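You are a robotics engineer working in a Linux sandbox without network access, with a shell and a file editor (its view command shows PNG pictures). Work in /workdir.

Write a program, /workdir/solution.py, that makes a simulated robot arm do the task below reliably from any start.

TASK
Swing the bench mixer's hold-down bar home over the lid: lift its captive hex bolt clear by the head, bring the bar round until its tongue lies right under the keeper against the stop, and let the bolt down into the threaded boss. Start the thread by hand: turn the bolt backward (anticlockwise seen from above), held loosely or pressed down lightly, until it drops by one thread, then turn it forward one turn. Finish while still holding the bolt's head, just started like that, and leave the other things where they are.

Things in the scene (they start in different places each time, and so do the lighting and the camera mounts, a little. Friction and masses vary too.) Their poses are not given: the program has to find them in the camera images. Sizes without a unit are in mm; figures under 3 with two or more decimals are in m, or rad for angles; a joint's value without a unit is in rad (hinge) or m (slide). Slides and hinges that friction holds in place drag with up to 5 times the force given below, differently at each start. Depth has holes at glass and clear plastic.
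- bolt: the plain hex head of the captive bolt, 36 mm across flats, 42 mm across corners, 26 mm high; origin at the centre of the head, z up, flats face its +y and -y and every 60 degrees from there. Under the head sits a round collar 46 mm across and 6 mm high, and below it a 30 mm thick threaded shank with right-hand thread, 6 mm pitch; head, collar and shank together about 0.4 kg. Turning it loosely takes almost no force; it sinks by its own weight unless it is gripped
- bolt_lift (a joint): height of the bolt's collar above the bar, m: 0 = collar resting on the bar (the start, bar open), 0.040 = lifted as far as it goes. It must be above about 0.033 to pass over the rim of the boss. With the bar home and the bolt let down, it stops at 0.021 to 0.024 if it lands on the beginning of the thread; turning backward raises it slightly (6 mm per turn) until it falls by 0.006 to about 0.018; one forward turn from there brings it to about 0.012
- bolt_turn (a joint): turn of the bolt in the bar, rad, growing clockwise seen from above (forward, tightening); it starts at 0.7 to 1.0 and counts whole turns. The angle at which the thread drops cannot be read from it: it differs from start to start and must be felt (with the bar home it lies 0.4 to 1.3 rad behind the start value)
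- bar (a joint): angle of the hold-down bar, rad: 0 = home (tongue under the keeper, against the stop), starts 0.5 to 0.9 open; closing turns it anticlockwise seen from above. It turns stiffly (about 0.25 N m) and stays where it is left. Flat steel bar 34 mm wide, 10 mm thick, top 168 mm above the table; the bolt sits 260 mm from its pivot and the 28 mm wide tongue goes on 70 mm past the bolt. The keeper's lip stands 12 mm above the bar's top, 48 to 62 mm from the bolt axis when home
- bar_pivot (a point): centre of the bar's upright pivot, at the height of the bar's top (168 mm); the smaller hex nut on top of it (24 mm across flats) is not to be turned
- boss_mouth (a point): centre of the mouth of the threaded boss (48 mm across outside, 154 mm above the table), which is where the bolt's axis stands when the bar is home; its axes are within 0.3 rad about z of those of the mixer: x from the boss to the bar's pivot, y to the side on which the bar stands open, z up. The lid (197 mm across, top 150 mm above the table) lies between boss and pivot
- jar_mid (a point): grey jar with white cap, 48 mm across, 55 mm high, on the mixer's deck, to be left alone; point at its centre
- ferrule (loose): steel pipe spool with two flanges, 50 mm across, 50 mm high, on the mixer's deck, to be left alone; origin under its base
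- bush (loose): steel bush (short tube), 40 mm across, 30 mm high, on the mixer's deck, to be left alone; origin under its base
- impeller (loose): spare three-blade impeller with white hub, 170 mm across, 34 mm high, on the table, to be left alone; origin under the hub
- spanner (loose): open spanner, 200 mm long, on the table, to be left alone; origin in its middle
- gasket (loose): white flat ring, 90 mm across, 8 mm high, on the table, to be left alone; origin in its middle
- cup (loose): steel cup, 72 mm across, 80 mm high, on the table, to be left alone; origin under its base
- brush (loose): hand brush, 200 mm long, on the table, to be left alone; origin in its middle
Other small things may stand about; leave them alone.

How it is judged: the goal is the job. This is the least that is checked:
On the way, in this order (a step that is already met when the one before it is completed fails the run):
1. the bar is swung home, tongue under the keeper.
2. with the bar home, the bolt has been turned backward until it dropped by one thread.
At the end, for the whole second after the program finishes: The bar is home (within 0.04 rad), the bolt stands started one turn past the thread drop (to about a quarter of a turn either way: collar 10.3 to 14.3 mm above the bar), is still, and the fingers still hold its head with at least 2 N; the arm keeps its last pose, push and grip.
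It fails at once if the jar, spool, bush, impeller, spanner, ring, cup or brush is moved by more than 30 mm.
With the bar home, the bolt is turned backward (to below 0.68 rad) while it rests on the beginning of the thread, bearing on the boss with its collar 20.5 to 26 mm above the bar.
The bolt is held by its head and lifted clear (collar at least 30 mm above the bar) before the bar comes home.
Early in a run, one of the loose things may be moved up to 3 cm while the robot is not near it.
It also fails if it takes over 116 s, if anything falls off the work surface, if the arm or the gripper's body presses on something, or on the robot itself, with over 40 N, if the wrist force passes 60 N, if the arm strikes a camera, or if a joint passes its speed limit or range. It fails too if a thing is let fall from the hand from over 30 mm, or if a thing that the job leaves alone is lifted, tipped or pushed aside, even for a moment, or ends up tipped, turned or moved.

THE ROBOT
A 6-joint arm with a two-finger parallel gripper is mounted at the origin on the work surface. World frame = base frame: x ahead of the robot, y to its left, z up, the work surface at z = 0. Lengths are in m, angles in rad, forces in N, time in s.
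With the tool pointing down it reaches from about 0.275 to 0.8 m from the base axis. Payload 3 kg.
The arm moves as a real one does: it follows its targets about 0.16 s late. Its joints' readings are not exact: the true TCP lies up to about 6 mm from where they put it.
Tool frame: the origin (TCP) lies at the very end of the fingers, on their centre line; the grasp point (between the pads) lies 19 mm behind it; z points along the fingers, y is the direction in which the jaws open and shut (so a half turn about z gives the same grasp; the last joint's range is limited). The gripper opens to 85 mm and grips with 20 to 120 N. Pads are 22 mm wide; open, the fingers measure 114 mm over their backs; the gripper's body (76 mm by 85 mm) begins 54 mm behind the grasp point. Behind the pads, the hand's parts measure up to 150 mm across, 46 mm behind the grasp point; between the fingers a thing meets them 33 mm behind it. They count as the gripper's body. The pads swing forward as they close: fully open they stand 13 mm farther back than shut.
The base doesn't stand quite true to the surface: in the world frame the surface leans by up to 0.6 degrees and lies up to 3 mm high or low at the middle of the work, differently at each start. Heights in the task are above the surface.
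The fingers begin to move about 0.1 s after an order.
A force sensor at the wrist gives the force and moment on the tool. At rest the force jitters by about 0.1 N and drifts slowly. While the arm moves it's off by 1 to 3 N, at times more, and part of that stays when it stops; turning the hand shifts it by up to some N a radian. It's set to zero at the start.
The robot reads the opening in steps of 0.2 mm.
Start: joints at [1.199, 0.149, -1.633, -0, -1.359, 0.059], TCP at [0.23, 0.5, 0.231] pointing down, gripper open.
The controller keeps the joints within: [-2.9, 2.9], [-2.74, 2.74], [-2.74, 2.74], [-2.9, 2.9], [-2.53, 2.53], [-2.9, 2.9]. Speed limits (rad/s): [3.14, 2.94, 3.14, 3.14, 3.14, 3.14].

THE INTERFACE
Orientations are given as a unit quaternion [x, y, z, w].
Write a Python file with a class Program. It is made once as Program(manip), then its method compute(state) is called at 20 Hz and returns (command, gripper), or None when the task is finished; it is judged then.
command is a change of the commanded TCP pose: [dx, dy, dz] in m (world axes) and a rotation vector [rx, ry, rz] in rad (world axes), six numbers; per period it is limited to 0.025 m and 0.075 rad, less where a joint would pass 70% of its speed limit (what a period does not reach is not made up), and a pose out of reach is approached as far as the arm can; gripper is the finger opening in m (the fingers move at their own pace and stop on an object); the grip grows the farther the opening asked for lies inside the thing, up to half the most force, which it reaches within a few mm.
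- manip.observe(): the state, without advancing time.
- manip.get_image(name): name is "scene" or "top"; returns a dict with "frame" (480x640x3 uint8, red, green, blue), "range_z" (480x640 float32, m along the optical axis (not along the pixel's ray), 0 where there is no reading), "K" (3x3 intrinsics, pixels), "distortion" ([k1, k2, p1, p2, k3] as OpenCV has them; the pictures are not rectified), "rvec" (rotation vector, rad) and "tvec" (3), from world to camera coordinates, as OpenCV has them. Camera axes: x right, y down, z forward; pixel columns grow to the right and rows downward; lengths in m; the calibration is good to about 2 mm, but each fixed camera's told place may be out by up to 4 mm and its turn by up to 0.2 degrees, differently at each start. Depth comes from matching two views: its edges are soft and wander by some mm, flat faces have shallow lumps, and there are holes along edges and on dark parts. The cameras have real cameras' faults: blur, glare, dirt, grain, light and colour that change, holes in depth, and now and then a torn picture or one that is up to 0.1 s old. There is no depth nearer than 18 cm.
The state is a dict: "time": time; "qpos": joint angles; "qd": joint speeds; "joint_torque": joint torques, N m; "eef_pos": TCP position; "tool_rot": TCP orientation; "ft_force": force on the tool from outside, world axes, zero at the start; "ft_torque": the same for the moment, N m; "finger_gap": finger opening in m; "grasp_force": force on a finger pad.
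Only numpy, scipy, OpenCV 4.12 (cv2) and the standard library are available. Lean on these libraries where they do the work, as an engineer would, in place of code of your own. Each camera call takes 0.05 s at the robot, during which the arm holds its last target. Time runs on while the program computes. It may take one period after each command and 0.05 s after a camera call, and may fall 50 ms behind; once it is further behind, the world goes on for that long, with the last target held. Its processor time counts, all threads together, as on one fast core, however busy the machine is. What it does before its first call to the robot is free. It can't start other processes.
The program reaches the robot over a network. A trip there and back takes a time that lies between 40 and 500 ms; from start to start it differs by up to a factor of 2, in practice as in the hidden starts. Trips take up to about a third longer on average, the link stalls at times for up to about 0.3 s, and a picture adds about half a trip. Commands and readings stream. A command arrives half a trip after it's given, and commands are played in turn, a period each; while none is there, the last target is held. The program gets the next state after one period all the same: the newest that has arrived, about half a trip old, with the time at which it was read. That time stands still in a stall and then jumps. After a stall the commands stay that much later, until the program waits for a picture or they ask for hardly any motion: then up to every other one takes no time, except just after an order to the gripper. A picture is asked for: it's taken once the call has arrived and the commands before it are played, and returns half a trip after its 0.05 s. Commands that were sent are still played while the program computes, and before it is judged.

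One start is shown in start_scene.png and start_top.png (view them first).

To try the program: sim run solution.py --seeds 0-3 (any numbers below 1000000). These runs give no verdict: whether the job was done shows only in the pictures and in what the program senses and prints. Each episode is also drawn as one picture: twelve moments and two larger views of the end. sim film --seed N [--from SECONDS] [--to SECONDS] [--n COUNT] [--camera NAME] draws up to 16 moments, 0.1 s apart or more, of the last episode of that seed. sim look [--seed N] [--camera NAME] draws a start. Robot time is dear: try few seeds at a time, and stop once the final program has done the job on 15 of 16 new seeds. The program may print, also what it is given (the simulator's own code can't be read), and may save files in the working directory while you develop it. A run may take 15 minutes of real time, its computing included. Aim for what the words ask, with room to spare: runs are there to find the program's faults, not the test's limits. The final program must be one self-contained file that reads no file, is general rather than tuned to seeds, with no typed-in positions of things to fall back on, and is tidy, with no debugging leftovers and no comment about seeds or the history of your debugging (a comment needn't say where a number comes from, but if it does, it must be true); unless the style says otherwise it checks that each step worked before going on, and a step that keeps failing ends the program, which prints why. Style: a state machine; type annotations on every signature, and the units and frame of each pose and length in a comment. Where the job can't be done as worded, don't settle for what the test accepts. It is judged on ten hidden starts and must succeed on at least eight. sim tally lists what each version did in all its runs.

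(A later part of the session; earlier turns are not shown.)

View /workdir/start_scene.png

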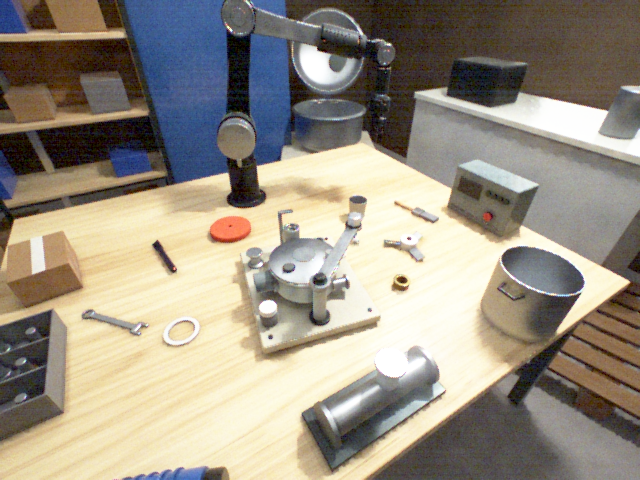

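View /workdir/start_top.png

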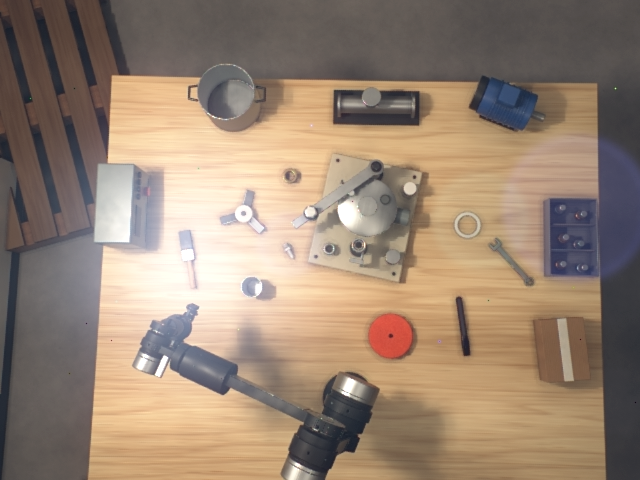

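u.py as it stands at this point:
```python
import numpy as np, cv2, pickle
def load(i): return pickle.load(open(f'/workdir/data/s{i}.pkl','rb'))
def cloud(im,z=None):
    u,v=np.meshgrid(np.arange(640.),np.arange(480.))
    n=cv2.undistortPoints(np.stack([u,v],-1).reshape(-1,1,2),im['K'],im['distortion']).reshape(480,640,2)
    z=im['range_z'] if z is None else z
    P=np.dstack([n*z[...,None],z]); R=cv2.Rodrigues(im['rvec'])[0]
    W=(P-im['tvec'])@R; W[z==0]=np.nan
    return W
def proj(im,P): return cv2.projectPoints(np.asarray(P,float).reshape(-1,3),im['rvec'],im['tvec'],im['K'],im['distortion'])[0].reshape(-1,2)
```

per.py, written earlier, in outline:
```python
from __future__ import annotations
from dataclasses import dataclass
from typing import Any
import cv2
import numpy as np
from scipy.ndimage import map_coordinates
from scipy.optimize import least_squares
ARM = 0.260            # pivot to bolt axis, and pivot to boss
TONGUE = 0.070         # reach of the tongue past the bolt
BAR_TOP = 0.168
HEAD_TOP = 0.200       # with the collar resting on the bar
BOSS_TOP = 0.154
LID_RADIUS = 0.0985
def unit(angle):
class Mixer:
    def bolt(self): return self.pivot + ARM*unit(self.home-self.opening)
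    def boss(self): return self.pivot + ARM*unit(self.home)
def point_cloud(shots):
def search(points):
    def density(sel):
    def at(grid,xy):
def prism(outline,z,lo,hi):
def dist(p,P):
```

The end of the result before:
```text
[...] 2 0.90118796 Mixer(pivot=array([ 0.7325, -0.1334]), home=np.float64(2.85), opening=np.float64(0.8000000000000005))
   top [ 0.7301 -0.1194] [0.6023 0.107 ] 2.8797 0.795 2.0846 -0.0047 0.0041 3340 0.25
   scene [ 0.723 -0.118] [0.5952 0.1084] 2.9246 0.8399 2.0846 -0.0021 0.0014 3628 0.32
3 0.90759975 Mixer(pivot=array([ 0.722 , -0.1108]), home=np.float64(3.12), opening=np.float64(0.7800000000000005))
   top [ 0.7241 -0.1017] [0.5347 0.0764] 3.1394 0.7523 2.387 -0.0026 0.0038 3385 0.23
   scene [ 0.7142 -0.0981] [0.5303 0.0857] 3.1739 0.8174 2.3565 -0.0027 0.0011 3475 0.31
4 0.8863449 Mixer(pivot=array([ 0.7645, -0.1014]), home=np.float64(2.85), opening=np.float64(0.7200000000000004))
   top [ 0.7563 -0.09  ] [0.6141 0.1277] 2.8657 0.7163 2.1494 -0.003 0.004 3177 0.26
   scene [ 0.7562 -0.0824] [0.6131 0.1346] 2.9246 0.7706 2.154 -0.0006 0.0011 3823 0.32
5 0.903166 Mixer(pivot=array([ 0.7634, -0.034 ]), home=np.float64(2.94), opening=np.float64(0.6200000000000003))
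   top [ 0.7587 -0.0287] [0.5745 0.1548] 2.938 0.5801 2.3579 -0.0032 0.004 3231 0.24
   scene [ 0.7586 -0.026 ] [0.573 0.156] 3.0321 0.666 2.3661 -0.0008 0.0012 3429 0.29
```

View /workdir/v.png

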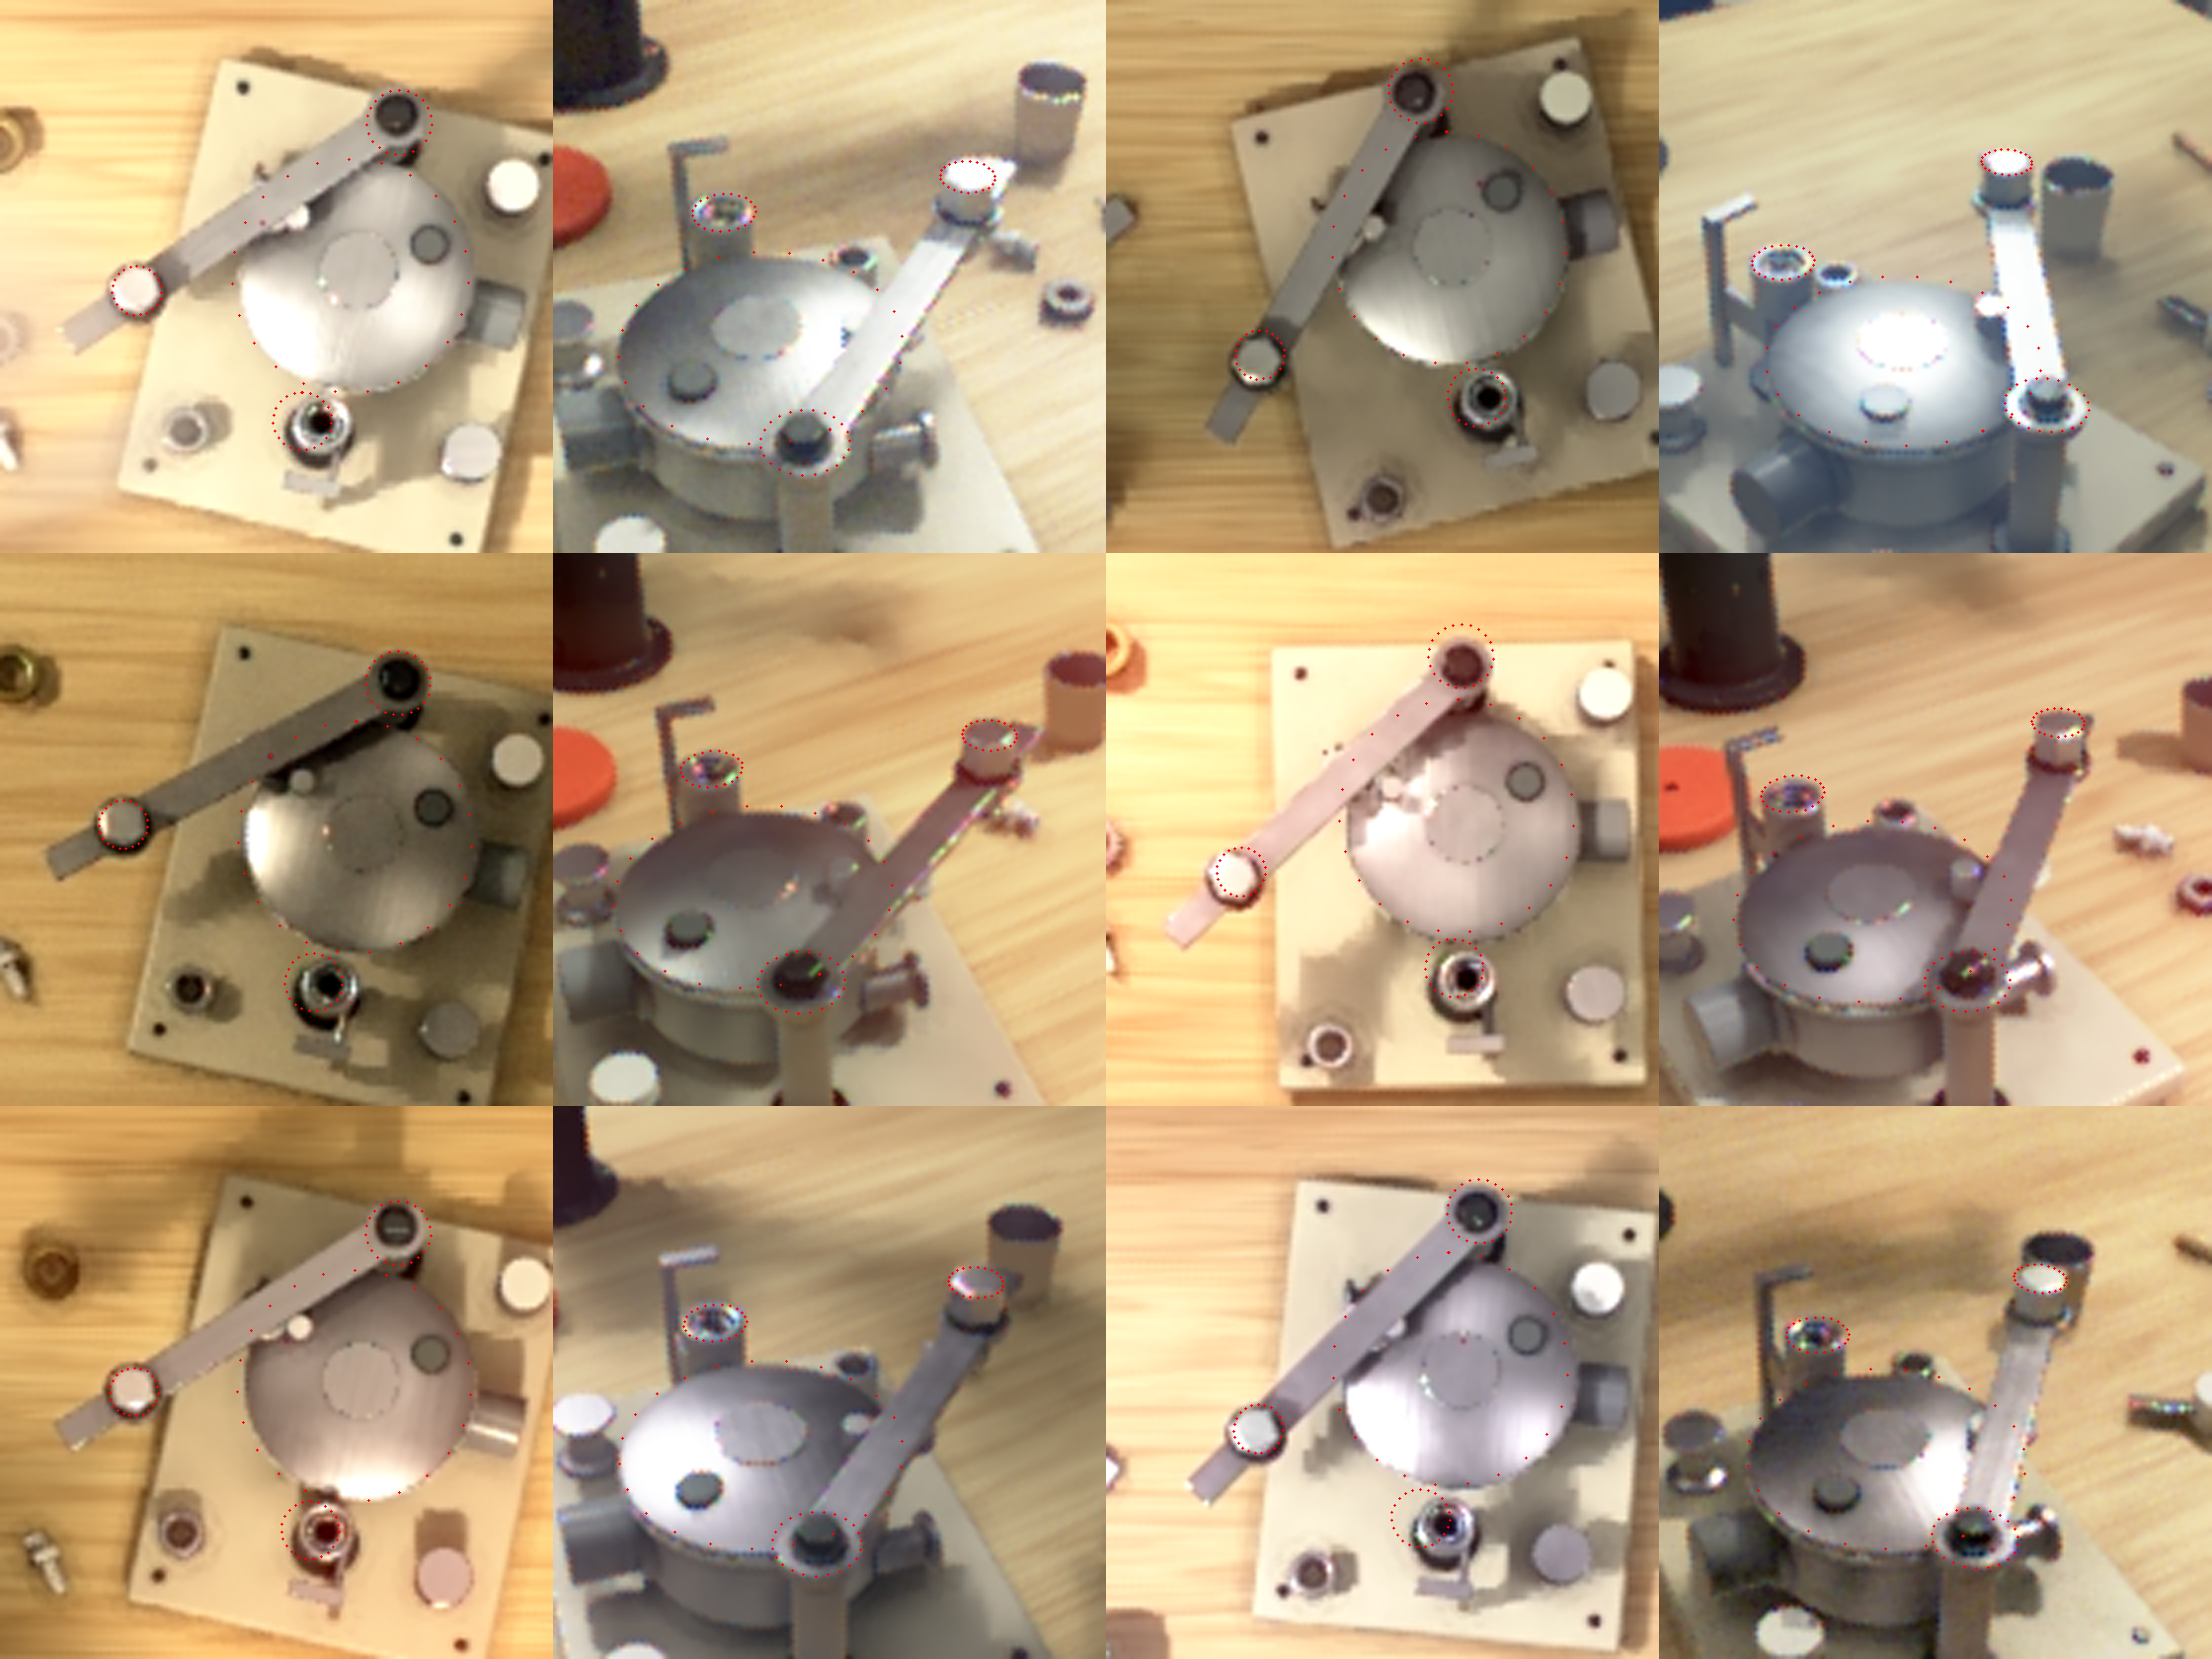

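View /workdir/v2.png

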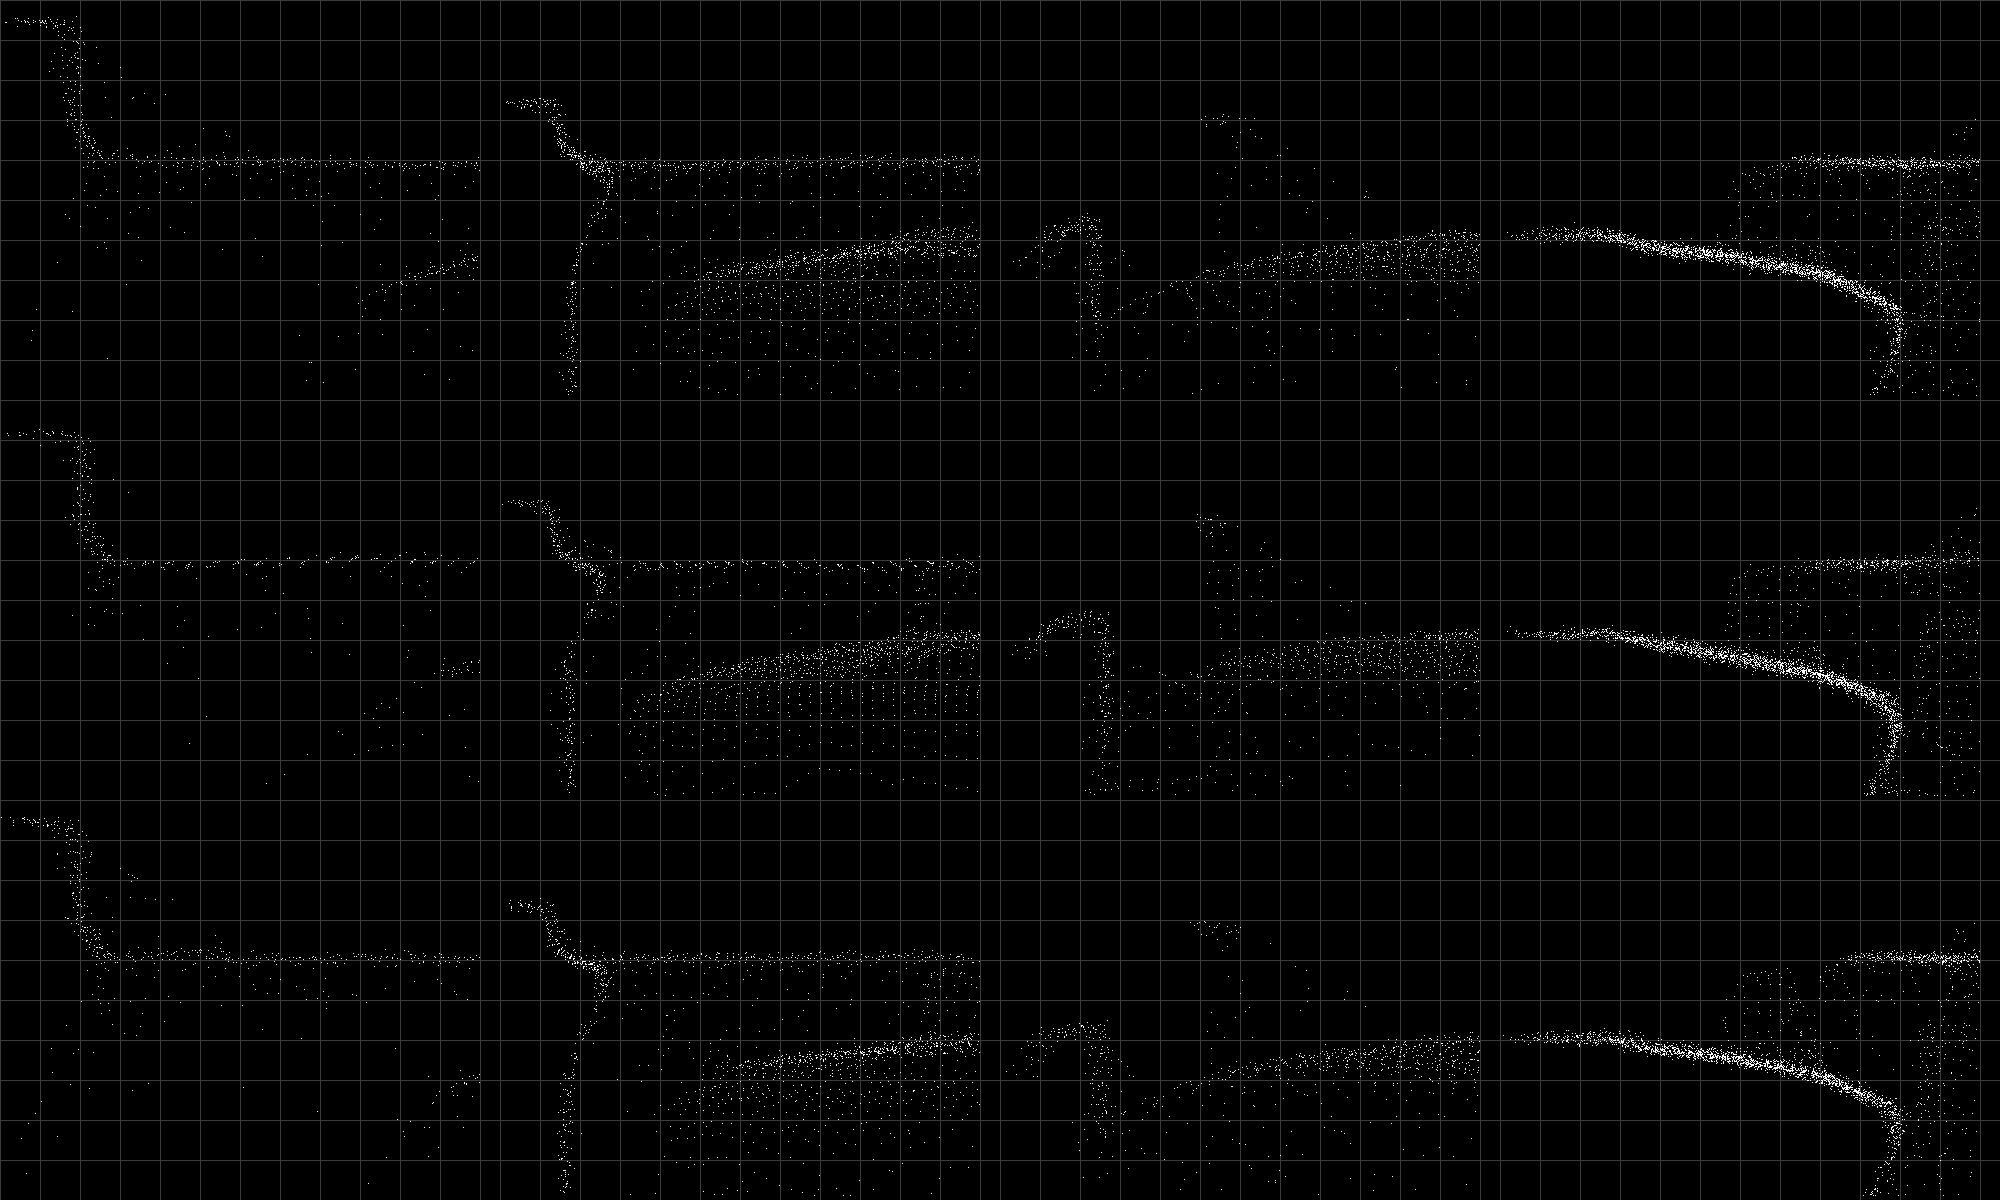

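```bash
cd /workdir; cat > per.py <<'E'
"""Swing the mixer's hold-down bar home and start its captive bolt by hand.

Units are m, rad, N and s.  Positions and forces are in the world (robot base)
frame, and headings are anticlockwise from world +x, unless a comment says otherwise.
"""
from __future__ import annotations

from collections import deque
from typing import Any, Callable, Generator, NamedTuple, Optional

import cv2
import numpy as np
from scipy.ndimage import map_coordinates
from scipy.optimize import least_squares
from scipy.spatial.transform import Rotation
from scipy.special import expit

Array = np.ndarray

# The mixer: lengths in m, heights in m above the table.
ARM = 0.260                # pivot to bolt axis, and pivot to boss
TONGUE = 0.070             # reach of the tongue past the bolt axis
BAR_TOP = 0.168
BAR_BOTTOM = 0.158
HEAD_TOP = 0.200           # with the collar resting on the bar
BOSS_TOP = 0.154
LID_RADIUS = 0.0985
LID_PROFILE = ([0.030, 0.045, 0.070, 0.080, 0.098], [0.150, 0.146, 0.142, 0.140, 0.130])  # radius, height


# ---------------------------------------------------------------- perception

def unit(heading: float | Array) -> Array:
    """Horizontal unit vector(s) (world x, y) for a heading in rad."""
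    return np.stack([np.cos(heading), np.sin(heading)], axis=-1)


class Mixer(NamedTuple):
    """Pose of the mixer and its bar."""
    x: float        # pivot, m, world
    y: float
    home: float     # heading from the pivot to the boss, rad
    bar: float      # heading from the pivot to the bolt, rad
    level: float    # world z of the table under the mixer, m

    @property
    def pivot(self) -> Array:
        """World x, y in m, like `bolt` and `boss`."""
        return np.array([self.x, self.y])

    @property
    def bolt(self) -> Array:
        return self.pivot + ARM * unit(self.bar)

    @property
    def boss(self) -> Array:
        return self.pivot + ARM * unit(self.home)


class Cloud(NamedTuple):
    """What one camera sees of the work area."""
    eye: Array      # camera position, m, world
    points: Array   # N x 3, m, world


def make_cloud(shots: list[dict[str, Any]]) -> Cloud:
    """Median depth of several pictures, scaled so that the table lies at z = 0."""
    stack = np.sort([shot["range_z"] for shot in shots], axis=0)
    valid = (stack > 0).sum(axis=0)
    rows, cols = np.nonzero(2 * valid > len(shots))
    count = valid[rows, cols]
    depth = (stack[-1 - (count - 1) // 2, rows, cols] + stack[-1 - count // 2, rows, cols]) / 2
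    pixels = np.column_stack([cols, rows]).astype(np.float32)[:, None]
    rays = cv2.undistortPoints(pixels, shots[0]["K"], shots[0]["distortion"])[:, 0]
    rot = cv2.Rodrigues(shots[0]["rvec"])[0]
    eye = -rot.T @ shots[0]["tvec"]
    sight = np.column_stack([rays * depth[:, None], depth]) @ rot
    x, y, z = (eye + sight).T
    near = (x > 0.1) & (np.hypot(x, y) < 0.95)
    scale = np.median(-eye[2] / sight[near & (np.abs(z) < 0.04), 2])
    return Cloud(eye, eye + scale * sight[near])


def search_mixer(cloud: Cloud) -> tuple[float, Mixer]:
    """Match lid, bar and boss against a height map; returns the score (0 to 1) and a rough pose."""
    cell, origin, shape = 0.004, np.array([0.0, -1.0]), (250, 500)  # the map: m, world
    index = np.rint((cloud.points[:, :2] - origin) / cell).astype(int)
    flat = np.ravel_multi_index(index.T, shape, mode="clip")
    z = cloud.points[:, 2]

    def density(low: float, high: float) -> Array:
        hits = np.bincount(flat[(z > low) & (z < high)], minlength=shape[0] * shape[1])
        return cv2.GaussianBlur(hits.reshape(shape).astype(np.float32), (0, 0), 0.8)

    def sample(grid: Array, xy: Array) -> Array:
        return map_coordinates(grid, np.moveaxis((xy - origin) / cell, -1, 0), order=1)

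    seen = density(-1.0, 1.0) + 0.01
    below, lid, bar = (density(*band) / seen for band in ((-1.0, 0.12), (0.12, 0.185), (0.155, 0.22)))
    radius = cell * np.hypot(*np.mgrid[-32:33, -32:33])
    disc, ring = radius < LID_RADIUS, (radius > LID_RADIUS) & (radius < LID_RADIUS + 0.025)
    lid_score = cv2.filter2D(lid, -1, disc / disc.sum()) + cv2.filter2D(below, -1, ring / ring.sum())

    home, opening = np.meshgrid(np.arange(0.0, 2 * np.pi, 0.03), np.arange(0.3, 1.1, 0.02))
    along, across = unit(home - opening), unit(home - opening + np.pi / 2)
    matches = []
    for _ in range(3):
        peak = np.unravel_index(lid_score.argmax(), shape)
        pivot = origin + cell * np.array(peak) - ARM / 2 * unit(home)
        on_bar = np.mean([sample(bar, pivot + s * along) for s in np.linspace(0.0, 0.31, 12)], axis=0)
        beside = np.mean([sample(below, pivot + s * along + t * across)
                          for s in (0.23, 0.27, 0.31) for t in (-0.04, 0.04)], axis=0)
        score = (lid_score[peak] + 2 * on_bar + beside + sample(lid, pivot + ARM * unit(home))) / 6
        k = np.unravel_index(score.argmax(), score.shape)
        matches.append((float(score[k]), Mixer(*pivot[k], home[k], home[k] - opening[k], 0.0)))
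        cv2.circle(lid_score, (int(peak[1]), int(peak[0])), 20, 0, -1)
    return max(matches)


class Part(NamedTuple):
    """An upright prism: a rectangle along the bar, grown by a radius (m, world)."""
    centre: Array
    half_size: tuple[float, float]
    radius: float
    bottom: float   # above the table
    top: float

    def outline(self, xy: Array, heading: float) -> Array:
        """Signed horizontal distance (m) of world points from the outline, negative inside."""
        axes = np.array([unit(heading), unit(heading + np.pi / 2)])
        along, across = (np.abs((xy - self.centre) @ axes.T) - self.half_size).T
        return corner_distance(along, across) - self.radius


def corner_distance(a: Array, b: Array) -> Array:
    """Signed distance from the quadrant a <= 0, b <= 0."""
    return np.hypot(np.maximum(a, 0), np.maximum(b, 0)) + np.minimum(np.maximum(a, b), 0)


def mixer_parts(mixer: Mixer) -> list[Part]:
    """The upper parts of the mixer, the lid first."""
    pivot, bolt, boss, disc = mixer.pivot, mixer.bolt, mixer.boss, (0.0, 0.0)
    return [Part((pivot + boss) / 2, disc, LID_RADIUS, 0.10, 0.135),
            Part(boss, disc, 0.024, 0.03, BOSS_TOP),
            Part((pivot + bolt) / 2, (ARM / 2, 0.017), 0.0, BAR_BOTTOM, BAR_TOP),  # bar
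            Part(bolt, (TONGUE, 0.014), 0.0, BAR_BOTTOM, BAR_TOP),                 # tongue
            Part(bolt, disc, 0.024, BAR_BOTTOM, 0.171),                            # collar
            Part(bolt, disc, 0.0195, BAR_TOP, HEAD_TOP),                           # head
            Part(pivot, disc, 0.026, BAR_BOTTOM, BAR_TOP),                         # hub
            Part(pivot, disc, 0.0135, BAR_TOP, 0.183),                             # nut
            Part(pivot, disc, 0.018, 0.03, BAR_BOTTOM)]                            # post


def surface_misfit(pose: Array, cloud: Cloud) -> Array:
    """Signed distance (m) of each point from the mixer's surface: suits the slanting view."""
    mixer = Mixer(*pose)
    xy, z = cloud.points[:, :2], cloud.points[:, 2] - mixer.level
    distances = []
    for number, part in enumerate(mixer_parts(mixer)):
        outline = part.outline(xy, mixer.bar)
        top = part.top if number else np.interp(outline + LID_RADIUS, *LID_PROFILE)
        distances.append(corner_distance(outline, np.maximum(part.bottom - z, z - top)))
    return np.min(distances, axis=0)


def outline_distance(mixer: Mixer, cloud: Cloud) -> Array:
    """By how much (m) each point's line of sight misses the mixer's upper parts."""
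    sight = cloud.points - cloud.eye
    slope = sight[:, :2] / sight[:, 2:]
    return np.min([part.outline(cloud.eye[:2] + slope * (part.top - cloud.eye[2]), mixer.bar)
                   for part in mixer_parts(mixer)], axis=0)


def outline_misfit(pose: Array, cloud: Cloud) -> Array:
    """Modelled less seen silhouette (0 to 1) at each point: suits the view from above."""
    modelled = expit(-outline_distance(Mixer(*pose, 0.0), cloud) / 0.002)
    return modelled - np.clip((cloud.points[:, 2] - 0.05) / 0.08, 0.0, 1.0)


def fit_surface(cloud: Cloud, guess: Mixer) -> Mixer:
    points = cloud.points[(cloud.points[:, 2] > 0.125) & (cloud.points[:, 2] < 0.22)]
    points = points[surface_misfit(np.array(guess), Cloud(cloud.eye, points)) < 0.02]
    return Mixer(*least_squares(surface_misfit, guess, args=(Cloud(cloud.eye, points),), loss="soft_l1",
                                f_scale=0.002, x_scale=[1, 1, 5, 5, 1], max_nfev=25).x)


def fit_outline(cloud: Cloud, guess: Mixer) -> Mixer:
    points = cloud.points[np.linalg.norm(cloud.points[:, :2] - guess.pivot, axis=1) < 0.4]
    points = points[np.abs(outline_distance(guess, Cloud(cloud.eye, points))) < 0.02]
    return Mixer(*least_squares(outline_misfit, guess[:4], args=(Cloud(cloud.eye, points),), loss="soft_l1",
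                                f_scale=0.3, x_scale=[1, 1, 5, 5], max_nfev=25).x, 0.0)
E
cat > v2.py <<'E'
from u import *; from per import *; import time
np.set_printoptions(precision=4,suppress=True)
tiles=[];hexs=[]
for i in range(6):
    d=load(i); t=time.time()
    C={c:make_cloud(d[c][:3]) for c in('top','scene')}
    sc,f=search_mixer(C['top']); print(i,sc,np.array(f), search_mixer(C['scene'])[0])
    for c in C:
        f=(fit_outline if c=='top' else fit_surface)(C[c],f); print('  ',c[:3],np.array(f),f.bolt,round(time.time()-t,2)); dz=f.level
        im=d[c][0]; fr=np.mean([x['frame'] for x in d[c]],0).astype(np.uint8)[...,::-1]
        ce=proj(im,np.r_[(f.pivot+f.bolt+f.boss)/3,0.16])[0].astype(int)-70
        T=cv2.resize(fr[ce[1]:ce[1]+140,ce[0]:ce[0]+140],None,fx=4,fy=4,interpolation=2)
        for cc,r,z in((f.bolt,.02,.2),(f.pivot,.027,.168),(f.boss,.024,.154),((f.pivot+f.boss)/2,.0985,.137)):
            for q in proj(im,np.c_[cc+r*unit(np.linspace(0,6.28,24)),np.full(24,z+dz)]): cv2.circle(T,tuple(((q-ce+.5)*4).astype(int).tolist()),1,(0,0,255),-1)
        if c=='top':
            tiles.append(T)
            a,b=np.meshgrid(np.linspace(-.04,.04,280),np.linspace(.04,-.04,280))
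            xy=f.bolt+a[...,None]*unit(f.bar)+b[...,None]*unit(f.bar+np.pi/2)
            q=proj(im,np.dstack([xy,a*0+.2])).reshape(280,280,2).astype(np.float32)
            hexs.append(cv2.remap(np.ascontiguousarray(fr),q,None,cv2.INTER_LANCZOS4))
cv2.imwrite('v.png',np.vstack([np.hstack(tiles[k:k+3]) for k in(0,3)]+[np.hstack(hexs)]))
E
python3 v2.py
```

View /workdir/v.png

```text
0 0.9100798964500427 [ 0.7513 -0.1371  2.82    2.14    0.    ] 0.7880964279174805
   top [ 0.7458 -0.1287  2.8865  2.1536  0.    ] [0.6027 0.0884] 0.35
   sce [ 0.7362 -0.1265  2.8969  2.1691  0.0022] [0.5898 0.0883] 0.48
1 0.8891603350639343 [0.7437 0.0523 3.33   2.61   0.    ] 0.7350732684135437
   top [0.7341 0.0502 3.3559 2.5892 0.    ] [0.5128 0.1867] 0.32
   sce [ 0.7403  0.0405  3.3695  2.6117 -0.0004] [0.5159 0.1719] 0.46
2 0.9011879563331604 [ 0.7325 -0.1334  2.85    2.05    0.    ] 0.7708626389503479
   top [ 0.7315 -0.1208  2.9353  2.0804  0.    ] [0.6047 0.1062] 0.3
   sce [ 0.723  -0.1183  2.9335  2.0831 -0.0006] [0.5956 0.1084] 0.41
3 0.9075997471809387 [ 0.722  -0.1108  3.12    2.34    0.    ] 0.7484208941459656
   top [ 0.7142 -0.1031  3.1736  2.3483  0.    ] [0.5318 0.0821] 0.29
   sce [ 0.7144 -0.0988  3.1816  2.3533 -0.0013] [0.5311 0.0856] 0.42
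4 0.8863449096679688 [ 0.7645 -0.1014  2.85    2.13    0.    ] 0.7684154510498047
   top [ 0.7587 -0.0887  2.93    2.148   0.    ] [0.6168 0.1292] 0.28
   sce [ 0.7561 -0.0828  2.932   2.1526  0.0009] [0.6132 0.1344] 0.4
5 0.9031659960746765 [ 0.7634 -0.034   2.94    2.32    0.    ] 0.8414854407310486
   top [ 0.7549 -0.0275  3.0217  2.3371  0.    ] [0.5746 0.1598] 0.3
   sce [ 0.7585 -0.0268  3.0386  2.3621  0.0007] [0.5735 0.1559] 0.43
```

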